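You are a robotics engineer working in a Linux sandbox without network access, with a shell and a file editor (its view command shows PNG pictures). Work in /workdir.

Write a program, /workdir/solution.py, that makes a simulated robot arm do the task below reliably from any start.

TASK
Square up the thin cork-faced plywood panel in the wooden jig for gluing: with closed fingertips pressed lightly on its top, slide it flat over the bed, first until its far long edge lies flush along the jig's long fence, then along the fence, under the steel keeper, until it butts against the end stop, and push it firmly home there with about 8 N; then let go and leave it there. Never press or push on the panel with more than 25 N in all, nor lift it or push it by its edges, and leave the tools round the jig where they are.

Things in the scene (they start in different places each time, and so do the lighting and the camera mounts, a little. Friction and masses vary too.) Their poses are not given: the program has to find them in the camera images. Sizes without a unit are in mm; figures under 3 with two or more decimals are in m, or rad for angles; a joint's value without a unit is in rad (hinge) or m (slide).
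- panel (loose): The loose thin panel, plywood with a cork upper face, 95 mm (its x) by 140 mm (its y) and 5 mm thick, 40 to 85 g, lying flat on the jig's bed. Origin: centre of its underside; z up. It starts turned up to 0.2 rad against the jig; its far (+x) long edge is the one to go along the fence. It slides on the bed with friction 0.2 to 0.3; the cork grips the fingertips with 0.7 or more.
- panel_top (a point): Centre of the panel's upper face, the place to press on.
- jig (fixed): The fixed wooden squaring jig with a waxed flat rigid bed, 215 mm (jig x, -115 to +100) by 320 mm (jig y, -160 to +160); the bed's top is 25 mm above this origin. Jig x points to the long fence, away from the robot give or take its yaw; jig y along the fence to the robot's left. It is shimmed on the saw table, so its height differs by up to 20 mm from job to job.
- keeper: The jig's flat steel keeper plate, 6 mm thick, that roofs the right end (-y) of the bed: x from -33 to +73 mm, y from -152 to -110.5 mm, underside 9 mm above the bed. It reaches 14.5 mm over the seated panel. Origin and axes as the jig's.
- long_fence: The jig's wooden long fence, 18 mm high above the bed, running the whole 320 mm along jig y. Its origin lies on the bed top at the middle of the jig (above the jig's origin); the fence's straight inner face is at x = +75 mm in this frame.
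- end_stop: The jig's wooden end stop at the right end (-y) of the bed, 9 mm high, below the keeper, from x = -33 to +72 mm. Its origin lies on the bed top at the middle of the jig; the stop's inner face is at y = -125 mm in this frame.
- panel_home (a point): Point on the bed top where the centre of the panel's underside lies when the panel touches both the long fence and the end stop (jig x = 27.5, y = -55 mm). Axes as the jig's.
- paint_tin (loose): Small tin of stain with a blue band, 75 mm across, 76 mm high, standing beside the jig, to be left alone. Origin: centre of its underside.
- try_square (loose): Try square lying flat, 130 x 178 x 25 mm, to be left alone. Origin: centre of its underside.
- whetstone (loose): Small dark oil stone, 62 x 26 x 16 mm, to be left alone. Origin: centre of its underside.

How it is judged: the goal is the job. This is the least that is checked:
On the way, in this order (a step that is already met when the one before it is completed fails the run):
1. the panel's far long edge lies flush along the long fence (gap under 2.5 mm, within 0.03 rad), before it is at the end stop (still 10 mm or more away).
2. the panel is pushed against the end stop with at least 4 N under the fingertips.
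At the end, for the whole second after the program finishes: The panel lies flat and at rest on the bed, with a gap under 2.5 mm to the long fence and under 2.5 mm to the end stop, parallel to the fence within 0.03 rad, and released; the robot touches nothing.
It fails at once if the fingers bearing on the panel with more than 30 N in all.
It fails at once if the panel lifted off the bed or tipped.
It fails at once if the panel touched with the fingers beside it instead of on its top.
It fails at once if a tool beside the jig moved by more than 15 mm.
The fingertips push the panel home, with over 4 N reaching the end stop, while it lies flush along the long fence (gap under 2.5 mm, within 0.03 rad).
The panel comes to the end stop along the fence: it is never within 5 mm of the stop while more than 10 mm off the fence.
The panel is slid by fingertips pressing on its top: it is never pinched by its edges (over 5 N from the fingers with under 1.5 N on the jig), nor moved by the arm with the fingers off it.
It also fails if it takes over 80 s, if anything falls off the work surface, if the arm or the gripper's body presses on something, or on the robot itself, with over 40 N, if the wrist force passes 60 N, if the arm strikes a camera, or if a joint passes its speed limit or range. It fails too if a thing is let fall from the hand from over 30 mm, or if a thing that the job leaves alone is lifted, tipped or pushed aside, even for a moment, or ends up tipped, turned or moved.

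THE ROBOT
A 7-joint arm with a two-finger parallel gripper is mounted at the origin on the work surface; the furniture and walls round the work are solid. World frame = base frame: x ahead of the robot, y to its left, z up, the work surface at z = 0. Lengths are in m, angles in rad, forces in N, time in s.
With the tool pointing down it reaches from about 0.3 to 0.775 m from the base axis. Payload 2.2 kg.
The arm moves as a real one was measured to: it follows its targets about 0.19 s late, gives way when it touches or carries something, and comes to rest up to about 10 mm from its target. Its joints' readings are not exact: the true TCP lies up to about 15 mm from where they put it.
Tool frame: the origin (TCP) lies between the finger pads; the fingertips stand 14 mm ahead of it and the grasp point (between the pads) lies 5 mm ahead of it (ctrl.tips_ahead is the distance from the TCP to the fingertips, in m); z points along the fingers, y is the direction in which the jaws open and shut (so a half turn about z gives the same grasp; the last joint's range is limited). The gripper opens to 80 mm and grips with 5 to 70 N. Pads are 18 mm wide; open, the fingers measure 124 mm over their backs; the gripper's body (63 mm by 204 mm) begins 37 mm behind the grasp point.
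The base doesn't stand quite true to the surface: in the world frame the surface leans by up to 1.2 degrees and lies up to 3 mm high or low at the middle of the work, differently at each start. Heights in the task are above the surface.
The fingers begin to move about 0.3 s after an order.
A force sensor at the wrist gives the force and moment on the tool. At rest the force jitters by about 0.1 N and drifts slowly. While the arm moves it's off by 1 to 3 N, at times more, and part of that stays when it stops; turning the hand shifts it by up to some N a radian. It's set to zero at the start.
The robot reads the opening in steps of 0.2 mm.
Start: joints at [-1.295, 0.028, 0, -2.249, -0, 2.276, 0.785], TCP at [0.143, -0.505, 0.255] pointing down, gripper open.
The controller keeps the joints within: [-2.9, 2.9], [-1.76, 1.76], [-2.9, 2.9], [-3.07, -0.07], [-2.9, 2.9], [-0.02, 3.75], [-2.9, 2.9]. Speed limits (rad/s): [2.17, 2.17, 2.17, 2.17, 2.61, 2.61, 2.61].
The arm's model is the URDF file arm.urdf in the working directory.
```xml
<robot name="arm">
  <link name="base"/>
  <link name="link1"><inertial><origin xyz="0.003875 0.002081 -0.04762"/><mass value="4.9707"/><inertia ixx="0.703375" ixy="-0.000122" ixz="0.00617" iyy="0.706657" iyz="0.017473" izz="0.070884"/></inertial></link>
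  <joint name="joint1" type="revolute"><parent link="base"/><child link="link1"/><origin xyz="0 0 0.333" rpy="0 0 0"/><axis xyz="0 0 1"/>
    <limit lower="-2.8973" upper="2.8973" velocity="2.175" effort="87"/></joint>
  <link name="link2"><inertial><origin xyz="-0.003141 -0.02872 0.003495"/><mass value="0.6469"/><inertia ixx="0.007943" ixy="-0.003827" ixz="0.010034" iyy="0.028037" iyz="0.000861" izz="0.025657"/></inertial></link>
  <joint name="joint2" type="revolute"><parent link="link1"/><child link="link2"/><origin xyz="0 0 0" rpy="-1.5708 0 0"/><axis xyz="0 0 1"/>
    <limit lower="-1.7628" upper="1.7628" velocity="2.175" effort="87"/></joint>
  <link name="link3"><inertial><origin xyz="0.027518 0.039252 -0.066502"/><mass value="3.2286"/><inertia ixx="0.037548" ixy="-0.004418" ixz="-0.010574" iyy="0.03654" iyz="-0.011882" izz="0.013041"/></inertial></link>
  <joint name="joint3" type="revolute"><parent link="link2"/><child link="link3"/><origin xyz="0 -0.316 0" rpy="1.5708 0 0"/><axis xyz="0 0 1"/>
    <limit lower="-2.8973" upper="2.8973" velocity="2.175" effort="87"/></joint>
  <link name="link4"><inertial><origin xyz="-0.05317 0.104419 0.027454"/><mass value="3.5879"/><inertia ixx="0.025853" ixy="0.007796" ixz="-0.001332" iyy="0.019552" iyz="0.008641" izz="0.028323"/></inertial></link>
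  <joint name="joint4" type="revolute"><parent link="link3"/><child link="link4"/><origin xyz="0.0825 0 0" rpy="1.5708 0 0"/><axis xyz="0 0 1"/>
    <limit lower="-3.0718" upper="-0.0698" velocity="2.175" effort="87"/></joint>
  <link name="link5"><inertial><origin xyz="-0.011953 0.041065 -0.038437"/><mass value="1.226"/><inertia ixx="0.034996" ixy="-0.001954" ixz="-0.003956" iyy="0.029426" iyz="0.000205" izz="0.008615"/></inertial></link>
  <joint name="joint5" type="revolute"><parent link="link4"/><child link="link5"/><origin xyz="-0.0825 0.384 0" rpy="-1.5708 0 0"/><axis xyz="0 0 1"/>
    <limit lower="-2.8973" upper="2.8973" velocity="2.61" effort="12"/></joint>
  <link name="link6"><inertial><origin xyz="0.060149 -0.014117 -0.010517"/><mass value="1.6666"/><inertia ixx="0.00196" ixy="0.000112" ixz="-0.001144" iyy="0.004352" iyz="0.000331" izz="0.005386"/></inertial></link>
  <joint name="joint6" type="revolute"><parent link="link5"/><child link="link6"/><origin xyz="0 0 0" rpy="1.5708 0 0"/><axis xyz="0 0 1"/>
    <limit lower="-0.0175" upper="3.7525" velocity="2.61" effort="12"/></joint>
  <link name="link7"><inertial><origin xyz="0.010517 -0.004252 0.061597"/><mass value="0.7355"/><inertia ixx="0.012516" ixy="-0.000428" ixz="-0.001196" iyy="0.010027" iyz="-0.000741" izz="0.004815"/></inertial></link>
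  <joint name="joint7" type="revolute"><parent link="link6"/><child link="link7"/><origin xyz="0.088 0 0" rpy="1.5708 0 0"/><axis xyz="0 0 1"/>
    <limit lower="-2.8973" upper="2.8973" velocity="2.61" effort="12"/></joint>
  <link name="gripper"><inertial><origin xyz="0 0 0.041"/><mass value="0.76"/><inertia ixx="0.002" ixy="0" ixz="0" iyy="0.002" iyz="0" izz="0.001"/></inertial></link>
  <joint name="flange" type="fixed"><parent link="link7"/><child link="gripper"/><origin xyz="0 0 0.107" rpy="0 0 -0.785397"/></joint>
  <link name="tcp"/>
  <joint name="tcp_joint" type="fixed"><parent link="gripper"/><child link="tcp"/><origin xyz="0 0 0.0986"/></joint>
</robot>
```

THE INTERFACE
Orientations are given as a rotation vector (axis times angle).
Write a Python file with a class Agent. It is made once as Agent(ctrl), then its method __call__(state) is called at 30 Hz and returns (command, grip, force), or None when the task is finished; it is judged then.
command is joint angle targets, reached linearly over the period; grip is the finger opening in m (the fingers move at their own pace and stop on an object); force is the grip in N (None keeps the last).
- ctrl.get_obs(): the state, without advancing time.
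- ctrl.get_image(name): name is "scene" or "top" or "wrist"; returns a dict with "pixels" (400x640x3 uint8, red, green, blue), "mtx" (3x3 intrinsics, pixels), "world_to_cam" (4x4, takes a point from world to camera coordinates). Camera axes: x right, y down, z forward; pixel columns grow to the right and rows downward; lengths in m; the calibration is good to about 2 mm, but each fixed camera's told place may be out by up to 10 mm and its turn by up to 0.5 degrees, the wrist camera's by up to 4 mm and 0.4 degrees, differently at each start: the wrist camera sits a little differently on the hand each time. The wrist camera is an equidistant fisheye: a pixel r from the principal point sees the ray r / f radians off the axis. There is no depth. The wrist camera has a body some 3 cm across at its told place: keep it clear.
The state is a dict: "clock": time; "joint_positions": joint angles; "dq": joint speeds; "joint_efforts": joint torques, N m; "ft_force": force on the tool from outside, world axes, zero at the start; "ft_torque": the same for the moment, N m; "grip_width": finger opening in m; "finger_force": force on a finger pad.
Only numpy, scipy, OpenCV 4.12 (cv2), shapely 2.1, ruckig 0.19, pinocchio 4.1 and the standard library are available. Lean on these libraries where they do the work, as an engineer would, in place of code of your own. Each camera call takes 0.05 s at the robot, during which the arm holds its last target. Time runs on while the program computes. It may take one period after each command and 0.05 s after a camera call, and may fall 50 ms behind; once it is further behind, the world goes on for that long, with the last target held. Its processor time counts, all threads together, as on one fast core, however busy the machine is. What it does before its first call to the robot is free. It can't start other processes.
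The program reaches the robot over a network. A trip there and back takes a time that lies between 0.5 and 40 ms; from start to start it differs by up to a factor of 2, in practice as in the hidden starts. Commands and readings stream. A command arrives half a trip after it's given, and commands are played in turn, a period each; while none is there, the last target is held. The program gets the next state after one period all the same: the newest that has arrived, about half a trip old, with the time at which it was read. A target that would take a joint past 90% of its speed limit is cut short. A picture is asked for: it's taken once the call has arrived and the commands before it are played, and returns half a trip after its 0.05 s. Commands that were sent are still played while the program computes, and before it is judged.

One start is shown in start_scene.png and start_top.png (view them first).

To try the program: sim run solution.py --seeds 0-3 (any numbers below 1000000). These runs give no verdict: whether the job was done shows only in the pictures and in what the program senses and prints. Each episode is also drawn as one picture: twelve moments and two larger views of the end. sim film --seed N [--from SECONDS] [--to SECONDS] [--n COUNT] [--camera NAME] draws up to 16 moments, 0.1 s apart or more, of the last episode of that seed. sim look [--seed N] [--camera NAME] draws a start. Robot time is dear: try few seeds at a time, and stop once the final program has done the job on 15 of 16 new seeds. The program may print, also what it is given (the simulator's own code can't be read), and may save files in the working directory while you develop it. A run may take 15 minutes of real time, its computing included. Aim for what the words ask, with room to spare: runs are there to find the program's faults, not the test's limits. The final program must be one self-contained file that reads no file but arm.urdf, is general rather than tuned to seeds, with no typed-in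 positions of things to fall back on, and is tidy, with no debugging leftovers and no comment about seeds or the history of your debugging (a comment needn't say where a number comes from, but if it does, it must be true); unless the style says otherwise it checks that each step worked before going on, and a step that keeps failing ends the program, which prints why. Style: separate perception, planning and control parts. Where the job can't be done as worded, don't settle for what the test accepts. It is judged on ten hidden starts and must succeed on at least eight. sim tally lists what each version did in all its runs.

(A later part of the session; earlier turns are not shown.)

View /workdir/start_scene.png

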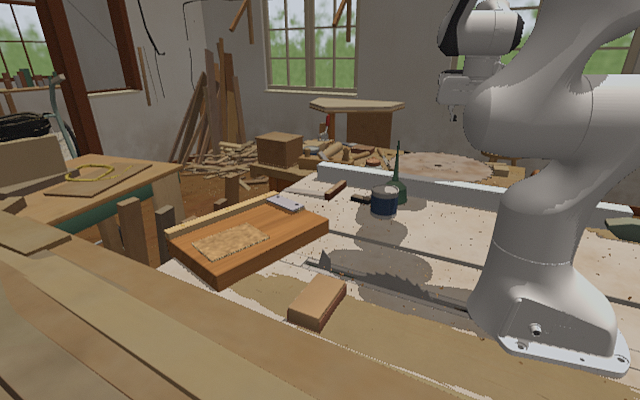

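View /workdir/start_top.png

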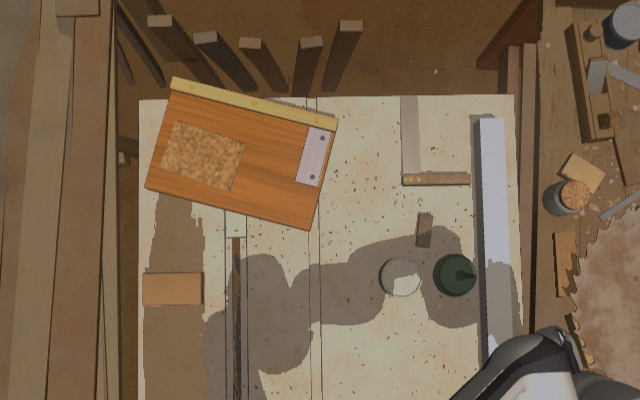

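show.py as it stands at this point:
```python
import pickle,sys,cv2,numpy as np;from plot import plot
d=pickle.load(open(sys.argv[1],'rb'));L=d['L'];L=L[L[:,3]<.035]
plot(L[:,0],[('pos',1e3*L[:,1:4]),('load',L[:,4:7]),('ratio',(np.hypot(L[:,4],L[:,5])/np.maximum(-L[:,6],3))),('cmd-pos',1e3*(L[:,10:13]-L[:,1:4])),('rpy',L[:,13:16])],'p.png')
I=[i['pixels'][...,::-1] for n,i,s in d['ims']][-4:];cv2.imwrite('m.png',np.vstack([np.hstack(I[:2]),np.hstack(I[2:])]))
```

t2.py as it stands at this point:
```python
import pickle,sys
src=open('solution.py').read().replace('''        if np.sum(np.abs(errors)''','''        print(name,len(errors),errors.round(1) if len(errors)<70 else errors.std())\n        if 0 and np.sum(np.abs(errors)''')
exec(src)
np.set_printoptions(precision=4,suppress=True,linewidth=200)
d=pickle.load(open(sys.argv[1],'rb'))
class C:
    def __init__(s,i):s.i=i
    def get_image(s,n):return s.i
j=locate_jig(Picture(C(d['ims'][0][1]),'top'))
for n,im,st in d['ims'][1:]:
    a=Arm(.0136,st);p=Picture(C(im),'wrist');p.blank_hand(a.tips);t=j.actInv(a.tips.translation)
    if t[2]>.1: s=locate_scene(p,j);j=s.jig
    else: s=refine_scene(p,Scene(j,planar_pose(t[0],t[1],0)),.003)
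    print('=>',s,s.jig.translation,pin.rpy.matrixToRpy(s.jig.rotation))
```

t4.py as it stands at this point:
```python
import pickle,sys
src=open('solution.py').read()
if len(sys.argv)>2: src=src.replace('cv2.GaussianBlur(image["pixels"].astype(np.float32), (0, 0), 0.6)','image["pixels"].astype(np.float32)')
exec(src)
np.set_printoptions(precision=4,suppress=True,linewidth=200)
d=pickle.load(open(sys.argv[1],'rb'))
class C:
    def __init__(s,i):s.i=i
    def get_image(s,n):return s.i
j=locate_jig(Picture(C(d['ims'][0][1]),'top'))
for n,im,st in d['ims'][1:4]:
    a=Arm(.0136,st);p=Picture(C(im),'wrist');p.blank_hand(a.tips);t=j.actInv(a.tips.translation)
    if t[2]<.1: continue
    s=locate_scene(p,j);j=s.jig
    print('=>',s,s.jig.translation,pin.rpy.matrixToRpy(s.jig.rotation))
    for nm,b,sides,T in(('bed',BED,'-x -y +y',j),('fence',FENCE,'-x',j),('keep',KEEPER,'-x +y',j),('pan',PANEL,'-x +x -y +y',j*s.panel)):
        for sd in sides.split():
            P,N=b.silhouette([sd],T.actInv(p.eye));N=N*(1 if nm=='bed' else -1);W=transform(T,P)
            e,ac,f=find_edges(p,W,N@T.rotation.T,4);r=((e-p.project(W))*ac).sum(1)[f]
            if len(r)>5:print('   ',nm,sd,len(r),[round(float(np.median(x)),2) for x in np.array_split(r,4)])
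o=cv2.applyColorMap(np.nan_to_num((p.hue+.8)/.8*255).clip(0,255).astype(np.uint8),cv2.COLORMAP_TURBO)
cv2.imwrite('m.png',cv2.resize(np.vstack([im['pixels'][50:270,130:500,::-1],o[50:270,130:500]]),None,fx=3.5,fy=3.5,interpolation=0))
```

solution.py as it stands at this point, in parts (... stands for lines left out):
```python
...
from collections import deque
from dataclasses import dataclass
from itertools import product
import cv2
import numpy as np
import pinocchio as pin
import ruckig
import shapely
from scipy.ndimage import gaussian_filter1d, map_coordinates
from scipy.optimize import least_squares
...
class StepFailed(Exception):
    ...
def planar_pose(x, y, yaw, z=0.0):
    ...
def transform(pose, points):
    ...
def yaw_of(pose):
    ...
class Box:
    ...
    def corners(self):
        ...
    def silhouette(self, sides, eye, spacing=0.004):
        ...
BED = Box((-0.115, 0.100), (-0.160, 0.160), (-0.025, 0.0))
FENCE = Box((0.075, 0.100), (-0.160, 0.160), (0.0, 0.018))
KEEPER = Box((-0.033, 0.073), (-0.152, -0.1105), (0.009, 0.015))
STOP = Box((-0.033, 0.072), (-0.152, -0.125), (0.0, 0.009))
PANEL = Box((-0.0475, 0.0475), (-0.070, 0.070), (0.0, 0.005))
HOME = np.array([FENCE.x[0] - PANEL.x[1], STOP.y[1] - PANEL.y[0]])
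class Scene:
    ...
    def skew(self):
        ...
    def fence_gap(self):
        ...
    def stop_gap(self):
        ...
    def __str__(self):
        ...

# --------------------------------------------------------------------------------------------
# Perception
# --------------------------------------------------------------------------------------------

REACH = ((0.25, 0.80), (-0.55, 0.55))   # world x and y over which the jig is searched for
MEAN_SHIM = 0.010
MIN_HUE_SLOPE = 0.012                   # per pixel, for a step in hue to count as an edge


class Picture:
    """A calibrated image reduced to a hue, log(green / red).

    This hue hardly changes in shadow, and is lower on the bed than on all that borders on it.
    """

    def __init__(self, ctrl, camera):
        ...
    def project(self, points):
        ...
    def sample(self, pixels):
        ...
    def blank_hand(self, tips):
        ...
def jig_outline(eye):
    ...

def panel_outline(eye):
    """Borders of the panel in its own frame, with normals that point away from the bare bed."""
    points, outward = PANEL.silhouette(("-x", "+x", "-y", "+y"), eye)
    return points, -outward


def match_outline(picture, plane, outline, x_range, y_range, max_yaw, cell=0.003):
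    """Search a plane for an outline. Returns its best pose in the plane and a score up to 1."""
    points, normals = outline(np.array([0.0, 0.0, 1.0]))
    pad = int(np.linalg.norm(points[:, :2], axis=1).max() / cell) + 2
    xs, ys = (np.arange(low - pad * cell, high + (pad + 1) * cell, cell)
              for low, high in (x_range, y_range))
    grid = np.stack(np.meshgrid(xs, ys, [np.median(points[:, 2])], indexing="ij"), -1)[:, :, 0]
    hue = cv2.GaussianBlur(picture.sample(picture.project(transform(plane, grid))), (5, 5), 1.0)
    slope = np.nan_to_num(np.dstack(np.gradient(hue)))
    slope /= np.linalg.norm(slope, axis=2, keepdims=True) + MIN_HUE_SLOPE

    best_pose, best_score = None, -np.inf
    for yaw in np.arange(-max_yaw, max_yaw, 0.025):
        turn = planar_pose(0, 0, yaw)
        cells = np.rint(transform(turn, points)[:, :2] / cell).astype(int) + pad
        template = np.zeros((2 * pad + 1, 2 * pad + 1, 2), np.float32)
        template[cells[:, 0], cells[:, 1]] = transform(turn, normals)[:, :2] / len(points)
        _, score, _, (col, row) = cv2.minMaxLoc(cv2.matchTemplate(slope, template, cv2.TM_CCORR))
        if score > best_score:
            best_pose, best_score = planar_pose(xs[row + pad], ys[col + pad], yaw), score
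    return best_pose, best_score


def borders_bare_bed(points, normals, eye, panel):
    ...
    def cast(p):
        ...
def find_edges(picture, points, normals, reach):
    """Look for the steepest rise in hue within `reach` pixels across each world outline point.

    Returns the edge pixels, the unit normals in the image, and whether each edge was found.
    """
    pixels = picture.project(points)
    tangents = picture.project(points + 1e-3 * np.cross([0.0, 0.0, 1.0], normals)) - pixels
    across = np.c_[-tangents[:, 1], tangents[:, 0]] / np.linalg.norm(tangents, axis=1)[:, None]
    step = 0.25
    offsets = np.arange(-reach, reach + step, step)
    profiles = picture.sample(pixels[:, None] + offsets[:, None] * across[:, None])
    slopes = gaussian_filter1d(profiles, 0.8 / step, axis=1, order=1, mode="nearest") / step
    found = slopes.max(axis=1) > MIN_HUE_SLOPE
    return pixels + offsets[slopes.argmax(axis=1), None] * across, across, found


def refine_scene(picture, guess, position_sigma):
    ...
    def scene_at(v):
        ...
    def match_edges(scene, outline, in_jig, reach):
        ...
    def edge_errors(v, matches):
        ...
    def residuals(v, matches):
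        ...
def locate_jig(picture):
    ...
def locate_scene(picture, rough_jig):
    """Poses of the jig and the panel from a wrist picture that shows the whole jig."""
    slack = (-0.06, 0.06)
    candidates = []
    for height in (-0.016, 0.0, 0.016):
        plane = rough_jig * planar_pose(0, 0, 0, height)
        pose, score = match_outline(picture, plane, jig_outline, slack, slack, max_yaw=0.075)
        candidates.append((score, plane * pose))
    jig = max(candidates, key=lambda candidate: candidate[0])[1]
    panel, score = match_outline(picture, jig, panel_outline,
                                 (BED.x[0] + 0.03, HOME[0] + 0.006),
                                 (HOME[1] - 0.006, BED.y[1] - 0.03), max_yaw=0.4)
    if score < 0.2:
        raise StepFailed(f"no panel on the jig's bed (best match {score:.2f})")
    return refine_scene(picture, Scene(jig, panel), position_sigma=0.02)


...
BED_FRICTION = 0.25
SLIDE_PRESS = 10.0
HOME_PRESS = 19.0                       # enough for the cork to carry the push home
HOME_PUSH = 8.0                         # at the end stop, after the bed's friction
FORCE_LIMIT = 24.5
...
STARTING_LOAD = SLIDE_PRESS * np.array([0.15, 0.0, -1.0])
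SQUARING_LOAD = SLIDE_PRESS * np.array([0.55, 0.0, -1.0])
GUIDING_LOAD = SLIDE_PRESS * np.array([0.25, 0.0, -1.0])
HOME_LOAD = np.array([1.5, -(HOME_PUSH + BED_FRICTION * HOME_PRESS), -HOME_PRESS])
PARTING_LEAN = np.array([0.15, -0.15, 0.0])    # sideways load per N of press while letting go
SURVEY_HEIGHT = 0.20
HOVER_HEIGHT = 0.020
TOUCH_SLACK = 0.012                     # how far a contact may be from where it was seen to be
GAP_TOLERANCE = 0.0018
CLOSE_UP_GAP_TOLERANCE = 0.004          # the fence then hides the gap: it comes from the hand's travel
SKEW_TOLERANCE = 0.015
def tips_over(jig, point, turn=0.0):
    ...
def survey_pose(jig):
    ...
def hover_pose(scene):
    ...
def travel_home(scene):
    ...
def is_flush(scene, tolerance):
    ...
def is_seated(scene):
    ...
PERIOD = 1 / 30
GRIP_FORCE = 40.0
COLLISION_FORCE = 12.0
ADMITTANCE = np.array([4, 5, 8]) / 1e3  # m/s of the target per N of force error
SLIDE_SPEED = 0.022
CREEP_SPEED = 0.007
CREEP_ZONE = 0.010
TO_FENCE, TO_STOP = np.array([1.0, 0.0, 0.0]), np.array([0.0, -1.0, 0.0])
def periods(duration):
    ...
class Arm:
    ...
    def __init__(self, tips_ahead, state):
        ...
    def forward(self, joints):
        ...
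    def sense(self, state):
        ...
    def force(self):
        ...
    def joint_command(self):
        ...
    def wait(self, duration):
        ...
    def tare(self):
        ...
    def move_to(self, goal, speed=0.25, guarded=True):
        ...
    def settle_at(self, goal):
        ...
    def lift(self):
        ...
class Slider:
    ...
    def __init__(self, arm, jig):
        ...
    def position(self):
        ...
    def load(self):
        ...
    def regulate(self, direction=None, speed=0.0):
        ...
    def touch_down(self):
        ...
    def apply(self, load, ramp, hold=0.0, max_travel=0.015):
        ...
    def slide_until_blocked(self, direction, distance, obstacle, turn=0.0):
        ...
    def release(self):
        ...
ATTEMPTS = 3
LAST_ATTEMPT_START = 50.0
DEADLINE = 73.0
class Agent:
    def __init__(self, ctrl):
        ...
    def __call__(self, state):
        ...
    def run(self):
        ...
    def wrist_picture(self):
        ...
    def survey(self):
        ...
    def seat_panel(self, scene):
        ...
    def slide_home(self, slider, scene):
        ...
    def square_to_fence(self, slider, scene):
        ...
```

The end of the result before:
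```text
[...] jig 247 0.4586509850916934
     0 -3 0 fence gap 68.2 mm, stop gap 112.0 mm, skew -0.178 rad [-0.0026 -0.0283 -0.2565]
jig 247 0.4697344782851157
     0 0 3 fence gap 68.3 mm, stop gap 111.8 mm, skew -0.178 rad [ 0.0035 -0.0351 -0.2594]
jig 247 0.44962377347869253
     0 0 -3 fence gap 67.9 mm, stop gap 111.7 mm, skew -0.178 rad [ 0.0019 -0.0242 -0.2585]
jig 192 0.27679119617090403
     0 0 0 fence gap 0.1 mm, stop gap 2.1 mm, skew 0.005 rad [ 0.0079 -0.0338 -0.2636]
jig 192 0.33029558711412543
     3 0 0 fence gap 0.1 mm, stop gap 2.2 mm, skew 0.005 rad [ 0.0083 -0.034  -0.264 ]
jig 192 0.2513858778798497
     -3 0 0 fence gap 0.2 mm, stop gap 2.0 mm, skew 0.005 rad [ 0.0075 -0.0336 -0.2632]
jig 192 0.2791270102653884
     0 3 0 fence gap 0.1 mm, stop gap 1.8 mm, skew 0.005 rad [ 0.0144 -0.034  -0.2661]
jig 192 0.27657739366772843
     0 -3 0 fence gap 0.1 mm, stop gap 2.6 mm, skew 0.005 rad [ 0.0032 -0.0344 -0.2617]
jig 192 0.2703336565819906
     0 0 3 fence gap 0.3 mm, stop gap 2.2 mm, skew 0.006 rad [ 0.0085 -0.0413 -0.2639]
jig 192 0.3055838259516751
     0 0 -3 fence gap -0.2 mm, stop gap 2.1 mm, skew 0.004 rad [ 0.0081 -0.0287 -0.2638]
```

```bash
cd /workdir; cat > t6.py <<'E'
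exec(open('t2.py').read().split("j=locate")[0].replace("errors.round(1) if len(errors)<70 else ",""))
j=locate_jig(Picture(C(d['ims'][0][1]),'top'))
np.set_printoptions(precision=0)
for k in (1,3):
    n,im,st=d['ims'][k];a=Arm(.0136,st);p=Picture(C(im),'wrist');p.blank_hand(a.tips);s=locate_scene(p,j);j=s.jig;print(1e3*j.actInv(p.eye))
    for nm,b,sides,T in(('bed',BED,'-x -y +y',j),('fence',FENCE,'-x',j),('keep',KEEPER,'-x +y -y +x',j),('pan',PANEL,'-x +x -y +y',j*s.panel)):
        for sd in sides.split():
            P,N=b.silhouette([sd],T.actInv(p.eye));N=N*(1 if nm=='bed' else -1)
            sl=slice(50,65) if nm=='fence' else slice(1,8);P=P[sl];N=N[sl];W=transform(T,P)
            e,ac,f=find_edges(p,W,N@T.rotation.T,4);px=p.project(W)[:,None]+np.arange(-3,3.1,.5)[:,None]*ac[:,None]
            print(nm,sd,*[map_coordinates(im['pixels'][...,c].astype(float),[px[...,1],px[...,0]],order=1).mean(0).astype(int) for c in (0,1)])
E
python t6.py data/r141225.pkl
```

```text
jig 247 0.4631649509645881
panel 114 0.17981040741467494
[ 48.  -1. 292.]
bed -x [136 134 133 133 133 133 134 138 149 160 164 165 164] [ 87  86  85  85  88  94 108 124 143 161 167 169 167]
bed -y [140 140 138 135 137 148 160 165 165 161 156 154 156] [ 90  90  90  92 106 134 159 168 169 164 157 155 158]
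bed +y [ 72  72  72  72  73  77  86  97 106 110 110 110 110] [46 46 46 45 47 54 65 78 87 91 92 92 92]
fence -x [135 134 132 126 103  71  54  62  90 121 143 156 161] [ 87  86  85  80  67  48  38  47  69  95 115 130 142]
keep -x [130 128 126 122 124 134 146 154 156 156 156 156 156] [ 82  82  83  88 100 118 134 143 145 145 146 146 146]
keep +y [ 63  63  63  62  60  55  47  40  45  66 100 132 153] [ 39  39  40  39  38  37  34  33  40  61  93 124 143]
keep -y [143 141 143 148 153 155 156 158 161 162 162 162 162] [140 137 139 145 152 153 151 150 151 151 151 150 150]
keep +x [127  93  62  54  65  87 114 134 144 152 159 163 164] [101  72  48  40  45  57  77 101 125 144 154 159 160]
pan -x [107 107 106 104 102 103 110 118 125 129 134 138 139] [ 68  68  68  67  66  68  76  84  90  94  98 102 104]
pan +x [82 81 78 75 71 67 64 66 73 77 79 79 79] [52 51 49 47 45 44 44 49 55 58 58 57 56]
pan -y [125 125 125 125 125 126 130 138 148 155 159 160 161] [ 80  80  80  80  81  84  91 102 113 121 124 125 125]
pan +y [113 113 112 110 109 108 115 129 140 143 141 139 138] [ 72  72  71  70  70  72  82 100 113 115 112 110 109]
jig 192 0.27679119617090403
panel 55 0.21504454994028246
[ 66.  -6. 291.]
bed -x [138 136 134 132 131 132 135 140 146 150 156 158 158] [ 88  87  86  85  85  95 109 128 143 150 158 160 159]
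bed -y [141 141 141 140 138 136 140 150 160 165 164 162 160] [ 90  90  90  90  90  96 113 139 159 168 168 165 163]
bed +y [ 73  73  73  72  72  74  84  99 108 110 110 111 111] [46 46 46 45 45 49 63 80 90 92 92 92 93]
fence -x [137 136 134 129 115  95  84  96 125 148 159 163 164] [ 88  87  86  83  74  63  60  73  98 120 135 145 150]
keep -x [131 130 130 126 123 129 138 149 156 157 157 157 157] [ 83  83  83  81  82  98 118 135 146 148 147 147 147]
keep +y [106  99  90  85  78  70  60  52  54  72 101 129 150] [ 76  71  64  60  55  50  44  41  47  67  94 120 140]
keep -y [148 151 154 157 156 155 157 161 163 163 163 162 162] [147 150 153 157 155 152 151 151 152 152 151 151 151]
keep +x [ 96 117 133 134 131 136 149 160 164 165 165 165 165] [ 64  75  86  91 100 119 142 157 163 164 164 164 164]
pan -x [113 112 111 111 111 114 121 129 136 142 146 147 146] [ 79  78  77  77  78  82  89  97 104 109 112 112 112]
pan +x [162 153 133 106  85  87 114 139 148 148 144 143 143] [138 124 105  82  67  68  90 110 116 115 113 112 114]
pan -y [156 155 155 156 157 158 160 161 161 160 159 159 160] [145 145 145 146 147 148 149 150 150 149 148 148 149]
pan +y [63 63 63 63 63 62 63 70 77 81 84 83 82] [40 39 39 39 40 40 43 49 55 58 61 60 59]
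```

```bash
cd /workdir; cat > t7.py <<'E'
from solution import *
import pickle,glob,sys
np.set_printoptions(precision=3,suppress=True,linewidth=200)
class C:
    def __init__(s,i):s.i=i
    def get_image(s,n):return s.i
V=[]
for f in sorted(glob.glob('data/r*')):
    d=pickle.load(open(f,'rb'));j=locate_jig(Picture(C(d['ims'][0][1]),'top'))
    for n,im,st in d['ims'][1:4]:
        a=Arm(.0136,st);p=Picture(C(im),'wrist');p.blank_hand(a.tips)
        if j.actInv(a.tips.translation)[2]<.1: continue
        s=locate_scene(p,j);M=[]
        for o,T in((jig_outline,pin.SE3.Identity()),(panel_outline,s.panel)):
            W=s.jig*T;P,N=o(W.actInv(p.eye));e,ac,k=find_edges(p,transform(W,P),N@W.rotation.T,3)
            k&=borders_bare_bed(transform(T,P),N@T.rotation.T,s.jig.actInv(p.eye),s.panel);M.append((P[k],e[k],ac[k],N[k]))
        K=p.mtx.copy()
        def sc(v): return Scene(s.jig*pin.SE3(pin.exp3(v[3:6]),v[:3]),s.panel*planar_pose(*v[6:9]))
        def r(v,w):
            p.mtx=K+[[v[9],0,v[10]],[0,v[9],v[11]],[0,0,0]];S=sc(v)
            return np.concatenate([((p.project(transform(T,P))-e)*ac).sum(1)+v[12] for T,(P,e,ac,N) in zip((S.jig,S.jig*S.panel),M)]+[v[9:]*w])
        for w in([99,99,99,99],[99,99,99,0],[0,0,0,0]):
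            o=least_squares(r,np.zeros(13),args=(w,),x_scale='jac',loss='soft_l1');print(sc(o.x),o.x[9:],o.fun.std().round(3),pin.rpy.matrixToRpy(sc(o.x).jig.rotation))
        print()
E
python t7.py
```

```text
fence gap 54.5 mm, stop gap 120.2 mm, skew 0.021 rad [-0.    -0.     0.    -0.004] 0.319 [-0.015 -0.017 -0.11 ]
fence gap 54.5 mm, stop gap 120.0 mm, skew 0.021 rad [-0.    -0.     0.    -0.189] 0.307 [-0.017 -0.016 -0.11 ]
fence gap 54.4 mm, stop gap 120.2 mm, skew 0.020 rad [-6.99  -7.235  0.942 -0.133] 0.241 [-0.036 -0.017 -0.103]

fence gap 0.1 mm, stop gap 112.3 mm, skew 0.002 rad [-0.    -0.     0.    -0.001] 0.295 [-0.016 -0.015 -0.112]
fence gap 0.0 mm, stop gap 112.3 mm, skew 0.002 rad [-0.    -0.     0.    -0.116] 0.29 [-0.016 -0.014 -0.112]
fence gap -0.3 mm, stop gap 112.4 mm, skew 0.000 rad [ -6.543 -11.073  -1.052  -0.029] 0.205 [-0.044 -0.008 -0.101]

fence gap 68.1 mm, stop gap 111.7 mm, skew -0.178 rad [-0.    -0.    -0.    -0.003] 0.366 [ 0.003 -0.031 -0.259]
fence gap 68.1 mm, stop gap 111.6 mm, skew -0.178 rad [-0.    -0.    -0.    -0.119] 0.362 [ 0.002 -0.03  -0.259]
fence gap 67.9 mm, stop gap 111.4 mm, skew -0.178 rad [-11.662  -1.857  -4.215  -0.023] 0.277 [-0.003 -0.021 -0.257]

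fence gap -0.0 mm, stop gap 2.5 mm, skew 0.005 rad [-0.  0.  0. -0.] 0.26 [ 0.011 -0.037 -0.265]
fence gap -0.0 mm, stop gap 2.4 mm, skew 0.005 rad [-0.     0.     0.    -0.065] 0.26 [ 0.011 -0.036 -0.265]
fence gap 0.1 mm, stop gap 2.0 mm, skew 0.006 rad [-7.32  -1.821  5.235 -0.374] 0.203 [ 0.006 -0.045 -0.262]
```

```bash
cd /workdir; python - <<'E'
s=open('solution.py').read()
a='''    found = slopes.max'''
assert s.count(a)==1
s=s.replace(a,'''    # Glare mottles the cork's hue, so only a rise from the profile's lowest level counts.
    lead = round(2.5 / step)
    before = np.pad(profiles, ((0, 0), (lead, 0)), mode="edge")[:, :-lead]
    slopes *= before < np.quantile(profiles, 0.1, axis=1, keepdims=True) + BED_HUE_SPREAD
'''+a).replace('''count as an edge
''','''count as an edge
BED_HUE_SPREAD = 0.08
''')
open('solution.py','w').write(s)
E
cat > exp.txt <<'E'
def _run(s):
    sc=yield from s.survey()
    _r=Slider.release
    def rel(x):
        s.wrist_picture();yield from _r(x)
    Slider.release=rel
    yield from s.seat_panel(sc)
    sc=yield from s.survey()
    for p,t in(((-.025,-.04,.2),0),((-.02,-.04,.10),0),((-.02,-.04,.06),0),((0.03,0.02,.13),-1.2)):
        yield from s.arm.move_to(tips_over(s.jig,p,t));yield from s.arm.wait(.8);s.wrist_picture()
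_A.run=_run
E
cat solution.py hook.txt exp.txt > dev.py; sim run dev.py --seeds 2 | tee out.txt; F=$(grep -o 'data/r.*pkl' out.txt); python show.py $F; cat > t8.py <<'E'
exec(open('t2.py').read().split("j=locate")[0].replace("errors.round(1) if len(errors)<70 else ",""))
s0=Scene(*[pin.SE3(x) for x in d['fits'][-1]])
for n,im,st in d['ims'][3:]:
    a=Arm(.0136,st);p=Picture(C(im),'wrist');p.blank_hand(a.tips)
    s=refine_scene(p,s0,.005);s=refine_scene(p,s,.02);j=s.jig
    print('=>',s,j.translation,pin.rpy.matrixToRpy(j.rotation),j.actInv(p.eye))
    for nm,b,sides,T in(('bed',BED,'-x -y +y',j),('fence',FENCE,'-x',j),('keep',KEEPER,'-x +y',j),('pan',PANEL,'-x +y',j*s.panel)):
        for sd in sides.split():
            P,N=b.silhouette([sd],T.actInv(p.eye));N=N*(1 if nm=='bed' else -1);W=transform(T,P)
            e,ac,f=find_edges(p,W,N@T.rotation.T,5);r=((e-p.project(W))*ac).sum(1)[f]
            if len(r)>5:print('   ',nm,sd,len(r),[round(float(np.median(x)),2) for x in np.array_split(r,4)])
E
python t8.py $F
```

View /workdir/m.png

```text
seed 2: stopped at 32.77 s: the program stopped with an error, or used up its computing time (32.77 s, 0.47 s of it while the program computed)
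  peaks (forces smoothed over 0.04 s; joint_speed as a share of its limit): {'wrist_N': 23.37, 'joint_speed': 0.31}
  printed:
    Traceback (most recent call last):
      File "/workdir/dev.py", line 644, in __call__
        s.ctrl.st=st;r=super().__call__(st);S=_S[0]
                       ~~~~~~~~~~~~~~~~^^^^
      File "/workdir/dev.py", line 551, in __call__
        next(self.job)
        ~~~~^^^^^^^^^^
      File "/workdir/dev.py", line 656, in _run
        sc=yield from s.survey()
           ^^^^^^^^^^^^^^^^^^^^^
      File "/workdir/dev.py", line 584, in survey
        scene = locate_scene(self.wrist_picture(), self.jig)
      File "/workdir/dev.py", line 285, in locate_scene
        raise StepFailed(f"no panel on the jig's bed (best match {score:.2f})")
    program.StepFailed: no panel on the jig's bed (best match 0.19)
      fit fence gap 48.5 mm, stop gap 97.9 mm, skew -0.088 rad [ 0.5331 -0.0318  0.0347] [-0.005 -0.035  0.048]
      fit fence gap -0.3 mm, stop gap 91.1 mm, skew -0.001 rad [ 0.5317 -0.0243  0.0348] [-0.012 -0.029  0.06 ]
    Pushed home with about 8.0 N, 23.1 N in all.
seed 2 drawn, picture: /workdir/pics/film_5_2.png
1 run
Traceback (most recent call last):
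  File "/workdir/show.py", line 2, in <module>
    d=pickle.load(open(sys.argv[1],'rb'));L=d['L'];L=L[L[:,3]<.035]
                       ~~~~~~~~^^^
IndexError: list index out of range
Traceback (most recent call last):
  File "/workdir/t8.py", line 1, in <module>
    exec(open('t2.py').read().split("j=locate")[0].replace("errors.round(1) if len(errors)<70 else ",""))
    ~~~~^^^^^^^^^^^^^^^^^^^^^^^^^^^^^^^^^^^^^^^^^^^^^^^^^^^^^^^^^^^^^^^^^^^^^^^^^^^^^^^^^^^^^^^^^^^^^^^^^
  File "<string>", line 5, in <module>
IndexError: list index out of range
```

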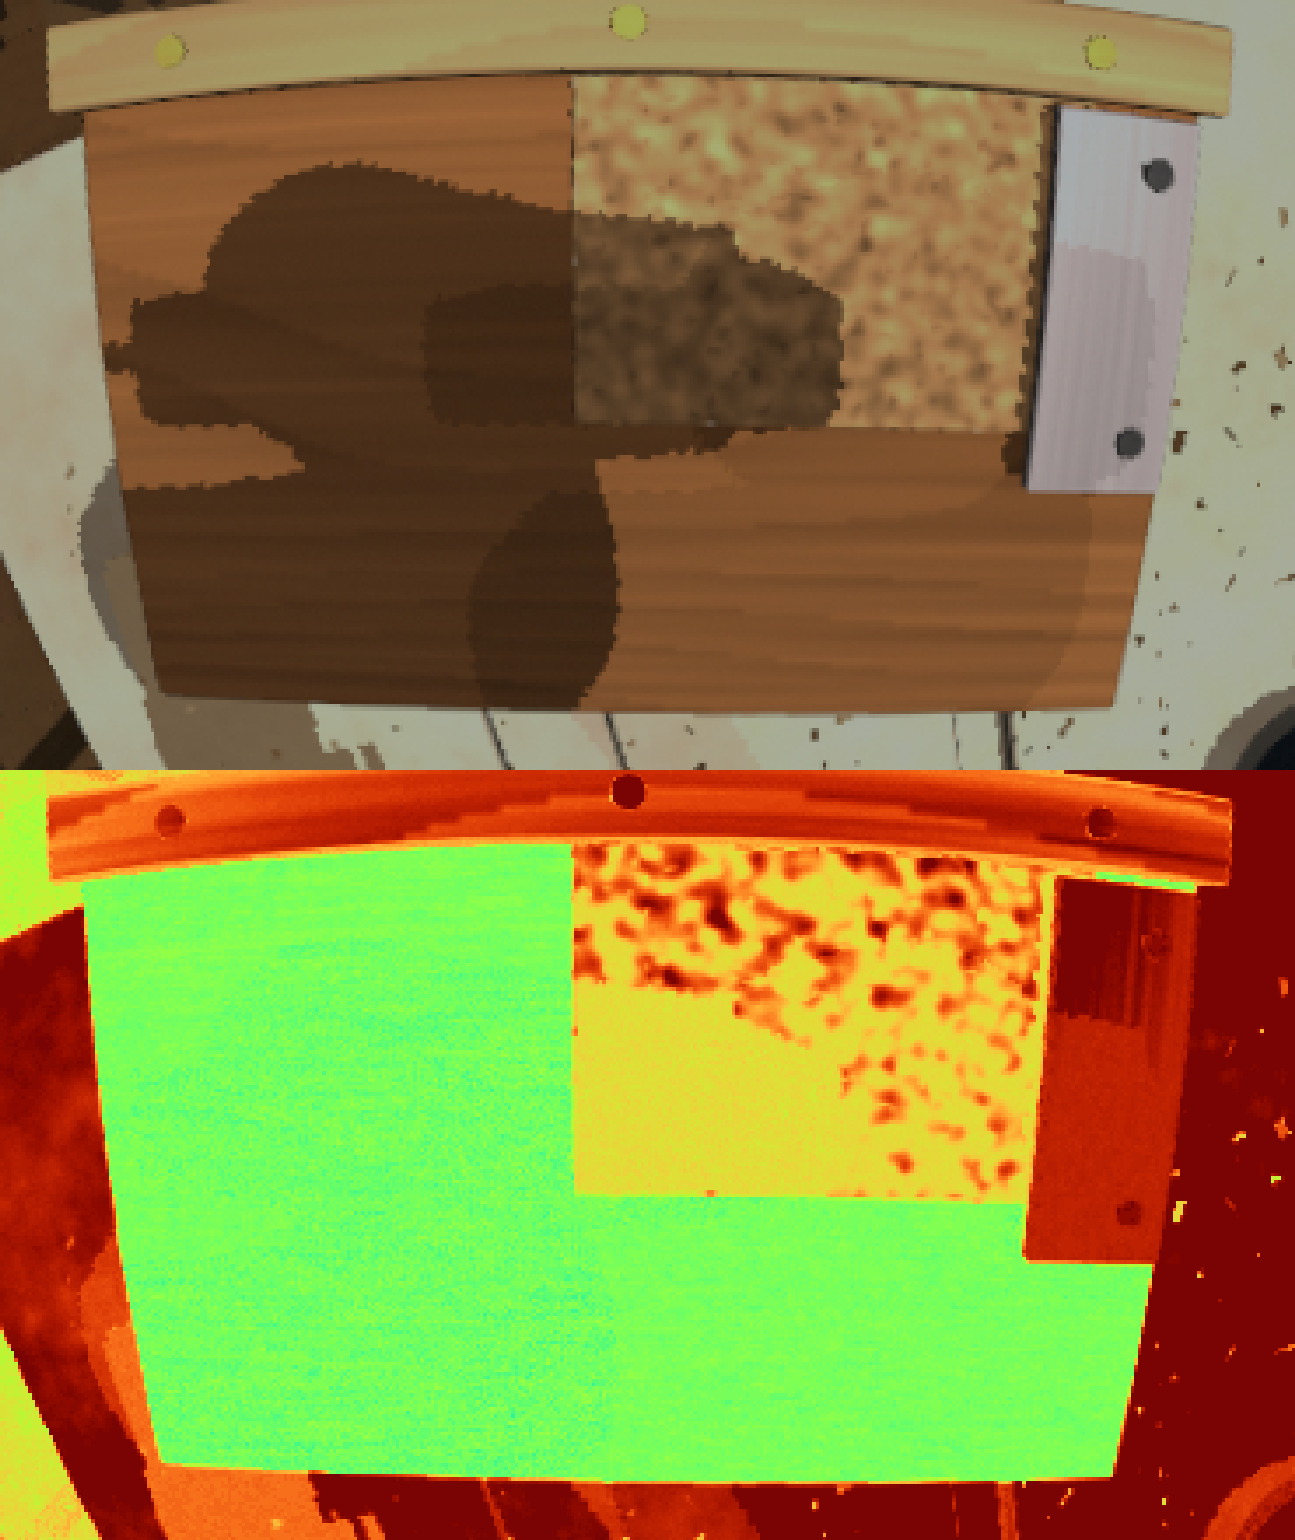

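```bash
cd /workdir; python - <<'E'
s=open('solution.py').read()
def R(a,b):
    global s
    assert s.count(a)==1,a
    s=s.replace(a,b)
R('''max_yaw, cell=0.003):
    """Search a plane for an outline. Returns its best pose in the plane and a score up to 1."""''','''max_yaw, region=None, cell=0.003):
    """Search a plane for an outline, heeding only the edges inside `region` if one is given.

    Returns the outline's best pose in the plane and a score of up to 1.
    """''')
R('''+ MIN_HUE_SLOPE

''','''+ MIN_HUE_SLOPE
    if region is not None:
        slope[~shapely.contains_xy(region, grid[..., 0], grid[..., 1])] = 0.0

''')
R('''    panel, score = match''','''    open_bed = shapely.box(BED.x[0], KEEPER.y[1], FENCE.x[0], BED.y[1]).buffer(-0.008)
    panel, score = match''')
R("BED.y[1] - 0.03), max_yaw=0.4)","BED.y[1] - 0.03), max_yaw=0.4, region=open_bed)")
open('solution.py','w').write(s)
E
python t2.py data/r141225.pkl | grep '=>'; cat solution.py hook.txt exp.txt > dev.py; sim run dev.py --seeds 2 | tee out.txt; F=$(grep -o 'data/r.*pkl' out.txt); python show.py $F; python t8.py $F
```

View /workdir/m.png

```text
=> fence gap 68.1 mm, stop gap 111.8 mm, skew -0.178 rad [ 0.5685 -0.0628  0.0368] [ 0.0026 -0.0285 -0.2587]
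=> fence gap 0.3 mm, stop gap 104.0 mm, skew -0.003 rad [ 0.567  -0.0565  0.0366] [-0.0029 -0.0241 -0.247 ]
=> fence gap 0.1 mm, stop gap 2.1 mm, skew 0.005 rad [ 0.5676 -0.0631  0.0358] [ 0.0081 -0.0342 -0.2636]
=> fence gap 0.1 mm, stop gap 2.3 mm, skew 0.005 rad [ 0.5675 -0.0632  0.0358] [ 0.0094 -0.0351 -0.2643]
=> fence gap 1.2 mm, stop gap 4.6 mm, skew -0.010 rad [ 0.5659 -0.0625  0.0358] [ 0.0064 -0.0362 -0.2556]
=> fence gap 0.1 mm, stop gap 2.3 mm, skew 0.006 rad [ 0.5674 -0.0632  0.0358] [ 0.0101 -0.0358 -0.2649]
seed 2: ran (43.15 s, 0.54 s of it while the program computed)
  peaks (forces smoothed over 0.04 s; joint_speed as a share of its limit): {'wrist_N': 23.37, 'joint_speed': 0.34}
  printed:
      fit fence gap 48.5 mm, stop gap 97.9 mm, skew -0.088 rad [ 0.5331 -0.0318  0.0347] [-0.005 -0.035  0.048]
      fit fence gap -0.3 mm, stop gap 91.1 mm, skew -0.001 rad [ 0.5317 -0.0243  0.0348] [-0.012 -0.029  0.06 ]
    Pushed home with about 8.0 N, 23.1 N in all.
      fit fence gap -0.2 mm, stop gap 1.8 mm, skew 0.001 rad [ 0.5325 -0.0319  0.0337] [-0.004 -0.037  0.046]
    data/r133146.pkl
seed 2 drawn, picture: /workdir/pics/film_6_2.png
1 run
jig 22 0.17205501522024352
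panel 14 0.11504841931211991
jig 22 0.13248308654857724
panel 14 0.1287484190868157
=> fence gap 0.5 mm, stop gap 4.0 mm, skew -0.012 rad [ 0.5321 -0.0311  0.0343] [-0.0042 -0.0375  0.0562] [ 0.1083 -0.0687  0.0953]
    fence -x 44 [-0.25, -0.25, 0.0, 0.0]
    pan +y 14 [0.0, 0.0, 0.0, 0.0]
jig 192 0.24319266996681074
panel 55 0.2893331277160362
jig 192 0.23917577036730525
panel 55 0.2873979484249104
=> fence gap -0.2 mm, stop gap 2.0 mm, skew 0.002 rad [ 0.5325 -0.0321  0.0338] [-0.0027 -0.0386  0.0451] [ 0.0661 -0.0098  0.2904]
    bed -x 79 [0.0, 0.0, 0.0, 0.0]
    bed -y 22 [0.0, 0.0, -0.25, -0.5]
    bed +y 47 [0.0, -0.12, 0.0, 0.0]
    fence -x 77 [1.0, 0.25, 0.25, -0.25]
    keep -x 9 [-0.25, -0.38, -0.37, -0.25]
    keep +y 25 [0.5, 0.12, 0.0, -0.37]
    pan -x 32 [-0.25, -0.12, 0.25, 0.25]
    pan +y 23 [0.25, 0.0, 0.0, -0.25]
jig 192 0.2537469716106436
panel 54 0.22716642855267374
jig 192 0.25308888836074317
panel 54 0.24362803521047377
=> fence gap -0.1 mm, stop gap 1.8 mm, skew 0.006 rad [ 0.5319 -0.0323  0.0324] [-0.003  -0.0342  0.0443] [ 0.0598 -0.0488  0.292 ]
    bed -x 79 [0.0, 0.0, 0.12, 0.0]
    bed -y 51 [0.0, 0.5, 0.0, -0.38]
    bed +y 47 [0.0, 0.0, 0.0, 0.0]
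    fence -x 76 [1.25, 0.25, 0.25, -0.25]
    keep -x 9 [-0.25, -0.25, -0.25, -0.25]
    keep +y 25 [0.25, 0.0, -0.25, -0.5]
    pan -x 32 [0.0, 0.0, 0.0, 0.25]
    pan +y 23 [0.25, -0.25, -0.12, 0.0]
jig 151 0.31928693748762355
panel 54 0.20854252820356853
jig 151 0.3126659636640713
panel 54 0.20950944764073592
=> fence gap -0.3 mm, stop gap 1.4 mm, skew 0.004 rad [ 0.5311 -0.0286  0.0329] [-0.003  -0.0307  0.0478] [ 0.0613 -0.0526  0.1926]
    bed -x 39 [0.0, 0.0, 0.0, 0.0]
    bed -y 20 [0.25, 0.0, -0.25, -0.5]
    bed +y 47 [0.0, 0.0, 0.0, 0.0]
    fence -x 77 [1.87, 0.75, 0.5, -0.25]
    keep -x 9 [-0.25, -0.25, -0.25, -0.25]
    keep +y 25 [0.5, 0.25, 0.0, -0.5]
    pan -x 32 [0.12, -0.25, 0.0, 0.0]
    pan +y 23 [0.0, 0.0, -0.12, 0.0]
jig 108 0.37680729741620517
panel 54 0.168956601035325
jig 108 0.38340318736480705
panel 54 0.1943886787953651
=> fence gap -0.1 mm, stop gap 0.8 mm, skew 0.005 rad [ 0.5308 -0.0266  0.0332] [-0.0065 -0.0298  0.0497] [ 0.0606 -0.0553  0.1529]
    bed -y 15 [0.12, -0.12, -0.25, -0.5]
    bed +y 47 [0.0, 0.0, 0.0, 0.0]
    fence -x 77 [2.0, 0.75, 0.5, -0.25]
    keep -x 9 [0.0, -0.12, -0.25, -0.25]
    keep +y 25 [1.5, 1.12, 1.0, 0.38]
    pan -x 31 [0.0, 0.0, 0.0, 0.0]
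    pan +y 23 [0.0, 0.0, 0.0, 0.0]
jig 113 0.4239738347755369
panel 54 0.17158848512738206
jig 113 0.4230629726308302
panel 54 0.1713572027960089
=> fence gap -0.5 mm, stop gap 0.6 mm, skew 0.003 rad [ 0.5331 -0.0235  0.0346] [ 0.001  -0.036   0.0472] [ 0.0539 -0.0649  0.2177]
    bed -x 62 [0.0, -0.25, 0.0, 0.0]
    bed -y 19 [0.25, 0.0, -0.25, -0.5]
    fence -x 54 [0.75, 0.25, 0.25, -0.25]
    keep -x 9 [0.0, 0.0, 0.0, -0.12]
    keep +y 25 [0.25, 0.0, -0.25, -0.75]
    pan -x 31 [0.12, -0.25, 0.0, 0.25]
    pan +y 23 [0.0, 0.0, 0.0, 0.0]
```

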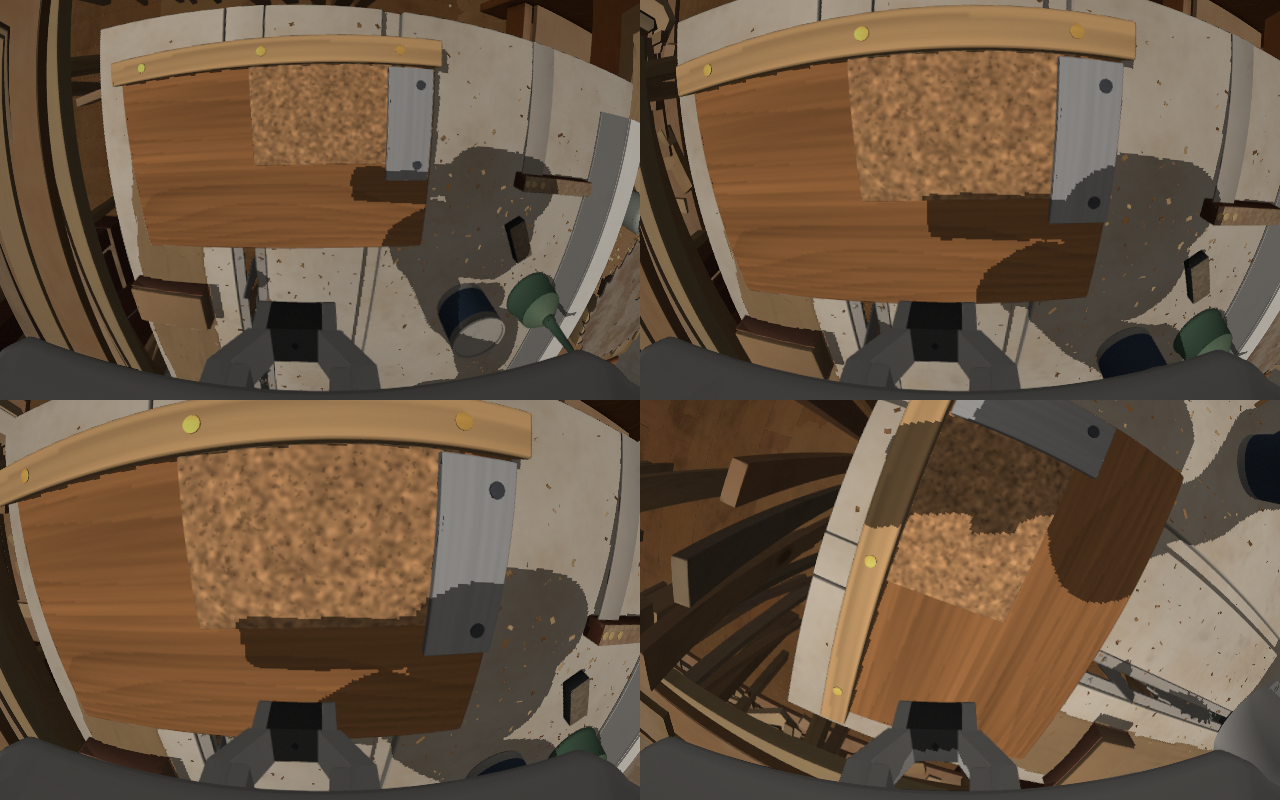

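```bash
cd /workdir; cat > t9.py <<'E'
from solution import *
import pickle,glob,sys
np.set_printoptions(precision=3,suppress=True,linewidth=200)
class C:
    def __init__(s,i):s.i=i
    def get_image(s,n):return s.i
for f in sorted(glob.glob('data/r*')):
    d=pickle.load(open(f,'rb'));j=locate_jig(Picture(C(d['ims'][0][1]),'top'));V=[]
    for i,(n,im,st) in enumerate(d['ims'][1:]):
        a=Arm(.0136,st);p=Picture(C(im),'wrist');p.blank_hand(a.tips);z=j.actInv(a.tips.translation)[2]
        if z<.04: continue
        s=locate_scene(p,j) if z>.18 else refine_scene(p,refine_scene(p,s,.005),.02);M=[]
        for o,T in((jig_outline,pin.SE3.Identity()),(panel_outline,s.panel)):
            W=s.jig*T;P,N=o(W.actInv(p.eye));e,ac,k=find_edges(p,transform(W,P),N@W.rotation.T,4)
            k&=borders_bare_bed(transform(T,P),N@T.rotation.T,s.jig.actInv(p.eye),s.panel)|((o is jig_outline)&(abs(P[:,1]+.1105)<1e-6)&(P[:,0]<.066));M.append((P[k],e[k],ac[k],N[k]))
        V.append((p,s,M))
    K=p.mtx.copy()
    def sc(s,v): return Scene(s.jig*pin.SE3(pin.exp3(v[3:6]),v[:3]),s.panel*planar_pose(*v[6:9]))
    def r(x,w):
        out=[x[:6]*w]
        for (p,s,M),v in zip(V,x[6:].reshape(-1,9)):
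            p.mtx=K+[[x[0],0,x[1]],[0,x[0]+x[5],x[2]],[0,0,0]];S=sc(s,v)
            for T,(P,e,ac,N) in zip((S.jig,S.jig*S.panel),M):
                u=p.project(transform(T,P))-p.mtx[:2,2];u=u*(1+x[3]*(u**2).sum(1,keepdims=True)/310**2)+p.mtx[:2,2]
                out.append(((u-e)*ac).sum(1)+x[4])
        return np.concatenate(out)
    print(f,K[0,0],K[:2,2])
    for w in([99]*6,[0,0,0,99,0,99],[0,0,0,0,0,99],[0]*6):
        o=least_squares(r,np.zeros(6+9*len(V)),args=(np.array(w)*99,),x_scale='jac',loss='soft_l1');print(o.x[:6],o.fun.std().round(3),[round(float(1e3*sc(s,v).stop_gap),1) for (p,s,M),v in zip(V,o.x[6:].reshape(-1,9))],pin.rpy.matrixToRpy(sc(V[0][1],o.x[6:15]).jig.rotation))
E
python t9.py
```

```text
data/r133146.pkl 309.70691628693146 [319.203 202.654]
[-0. -0.  0. -0. -0.  0.] 0.299 [97.8, 2.0, 1.6, 1.4, 1.4, 0.2] [-0.006 -0.036  0.048]
[-5.7   -3.698 -1.49   0.    -0.101  0.   ] 0.255 [97.8, 1.7, 1.2, 0.5, 0.1, -0.7] [-0.016 -0.03   0.052]
[-6.404 -4.032 -1.284  0.002 -0.11   0.   ] 0.255 [97.8, 1.7, 1.2, 0.5, 0.2, -0.7] [-0.017 -0.03   0.053]
[ 1.98  -5.729 -1.434 -0.013 -0.09   1.488] 0.252 [98.0, 2.0, 1.3, 0.7, 0.4, -0.5] [-0.02  -0.041  0.055]
data/r139896.pkl 309.70691628693146 [319.203 202.654]
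[-0. -0.  0. -0. -0.  0.] 0.307 [120.2, 112.3, 106.3] [-0.015 -0.017 -0.11 ]
[-6.488 -8.377  0.013 -0.    -0.098 -0.   ] 0.227 [120.3, 112.3, 106.4] [-0.038 -0.014 -0.102]
[-4.431 -6.456  0.156 -0.013 -0.072  0.   ] 0.223 [120.2, 112.2, 106.2] [-0.034 -0.018 -0.103]
[ 1.289 -7.35   0.806 -0.024 -0.063  1.037] 0.22 [120.3, 112.3, 106.3] [-0.036 -0.027 -0.102]
data/r141225.pkl 309.70691628693146 [319.203 202.654]
[-0. -0.  0. -0. -0.  0.] 0.309 [111.7, 2.3, 2.3, 2.3] [ 0.004 -0.031 -0.259]
[-8.197 -1.361  1.703  0.    -0.105  0.   ] 0.255 [111.6, 1.8, 1.8, 1.8] [-0.001 -0.035 -0.258]
[-9.351 -3.166  2.003  0.007 -0.134  0.   ] 0.254 [111.7, 1.9, 1.9, 1.9] [-0.005 -0.033 -0.257]
[ 20.661 -10.948   1.028  -0.051  -0.012   5.367] 0.231 [112.6, 2.5, 2.6, 2.5] [-0.021 -0.067 -0.248]
```

```bash
cd /workdir; python - <<'E'
s=open('t9.py').read()
s=s[:s.index("    K=p.mtx.copy()")].replace(";V=[]","").replace("for f in sorted","V=[]\nfor f in sorted")+'''
K=p.mtx.copy()
def sc(s,v): return Scene(s.jig*pin.SE3(pin.exp3(v[3:6]),v[:3]),s.panel*planar_pose(*v[6:9]))
names='f cx cy bias bedz bedx bed-y bed+y keepx keepy pan'.split();n=len(names)
def r(x,w):
    out=[x[:n]*w]
    for (p,s,M),v in zip(V,x[n:].reshape(-1,9)):
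        p.mtx=K+[[x[0],0,x[1]],[0,x[0],x[2]],[0,0,0]];S=sc(s,v)
        for k,(T,(P,e,ac,N)) in enumerate(zip((S.jig,S.jig*S.panel),M)):
            if k==0:
                m=[np.isclose(P[:,a],l) for a,l in((0,-.115),(1,-.16),(1,.16),(0,-.033),(1,-.1105))];m[3]&=P[:,2]>.005
                P=P+1e-3*N*(x[5:10]@np.array(m))[:,None];P[:,2]+=1e-3*x[4]*(m[0]|m[1]|m[2])
            else: P=P+1e-3*N*x[10]
            out.append(((p.project(transform(T,P))-e)*ac).sum(1)+x[3])
    return np.concatenate(out)
for fr in('','bedz','bedz bias','f cx cy bias','bedz bias f cx cy','bias bedx bed-y bed+y',' '.join(names[:-1])):
    w=np.array([0 if a in fr.split() else 1e3 for a in names])
    o=least_squares(r,np.zeros(n+9*len(V)),args=(w,),x_scale='jac',loss='soft_l1');print({a:round(float(b),2) for a,b,c in zip(names,o.x,w) if not c},o.fun.std().round(3),[round(float(1e3*sc(s,v).stop_gap),1) for (p,s,M),v in zip(V,o.x[n:].reshape(-1,9))],pin.rpy.matrixToRpy(sc(V[0][1],o.x[n:n+9]).jig.rotation))
'''
open('t10.py','w').write(s)
E
python t10.py
```

```text
{} 0.306 [97.8, 2.0, 1.6, 1.4, 1.4, 0.2, 120.2, 112.3, 106.3, 111.7, 2.3, 2.3, 2.3] [-0.006 -0.036  0.048]
{'bedz': -2.8} 0.232 [97.0, 0.9, 0.3, -0.5, -0.5, -0.1, 119.0, 111.2, 105.3, 110.7, 1.0, 1.1, 1.0] [-0.01  -0.028  0.05 ]
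{'bias': 0.28, 'bedz': -4.29} 0.213 [96.7, 0.6, -0.1, -1.2, -1.2, -0.4, 118.6, 110.7, 104.8, 110.4, 0.6, 0.6, 0.6] [-0.011 -0.026  0.051]
{'f': -6.43, 'cx': -4.38, 'cy': -0.55, 'bias': -0.11} 0.253 [97.9, 1.7, 1.1, 0.4, 0.1, -0.8, 120.1, 112.2, 106.2, 111.7, 1.9, 2.0, 2.0] [-0.018 -0.032  0.053]
{'f': -1.28, 'cx': -1.27, 'cy': 0.19, 'bias': 0.24, 'bedz': -3.79} 0.211 [96.8, 0.7, -0.0, -1.1, -1.2, -0.6, 118.8, 110.9, 105.0, 110.6, 0.8, 0.8, 0.8] [-0.014 -0.027  0.052]
{'bias': 0.37, 'bedx': -2.99, 'bed-y': -2.42, 'bed+y': -3.11} 0.206 [96.3, 0.4, -0.4, -0.6, -0.4, -1.0, 118.2, 110.4, 104.5, 110.0, 0.3, 0.3, 0.3] [-0.011 -0.027  0.051]
{'f': -1.41, 'cx': -1.65, 'cy': 0.37, 'bias': -0.11, 'bedz': -1.63, 'bedx': 1.4, 'bed-y': 28.04, 'bed+y': -27.77, 'keepx': -1.42, 'keepy': 28.95} 0.2 [69.2, -27.4, -28.3, -28.9, -29.2, -29.0, 91.3, 83.3, 77.4, 83.0, -27.5, -27.5, -27.5] [-0.015 -0.028  0.053]
```

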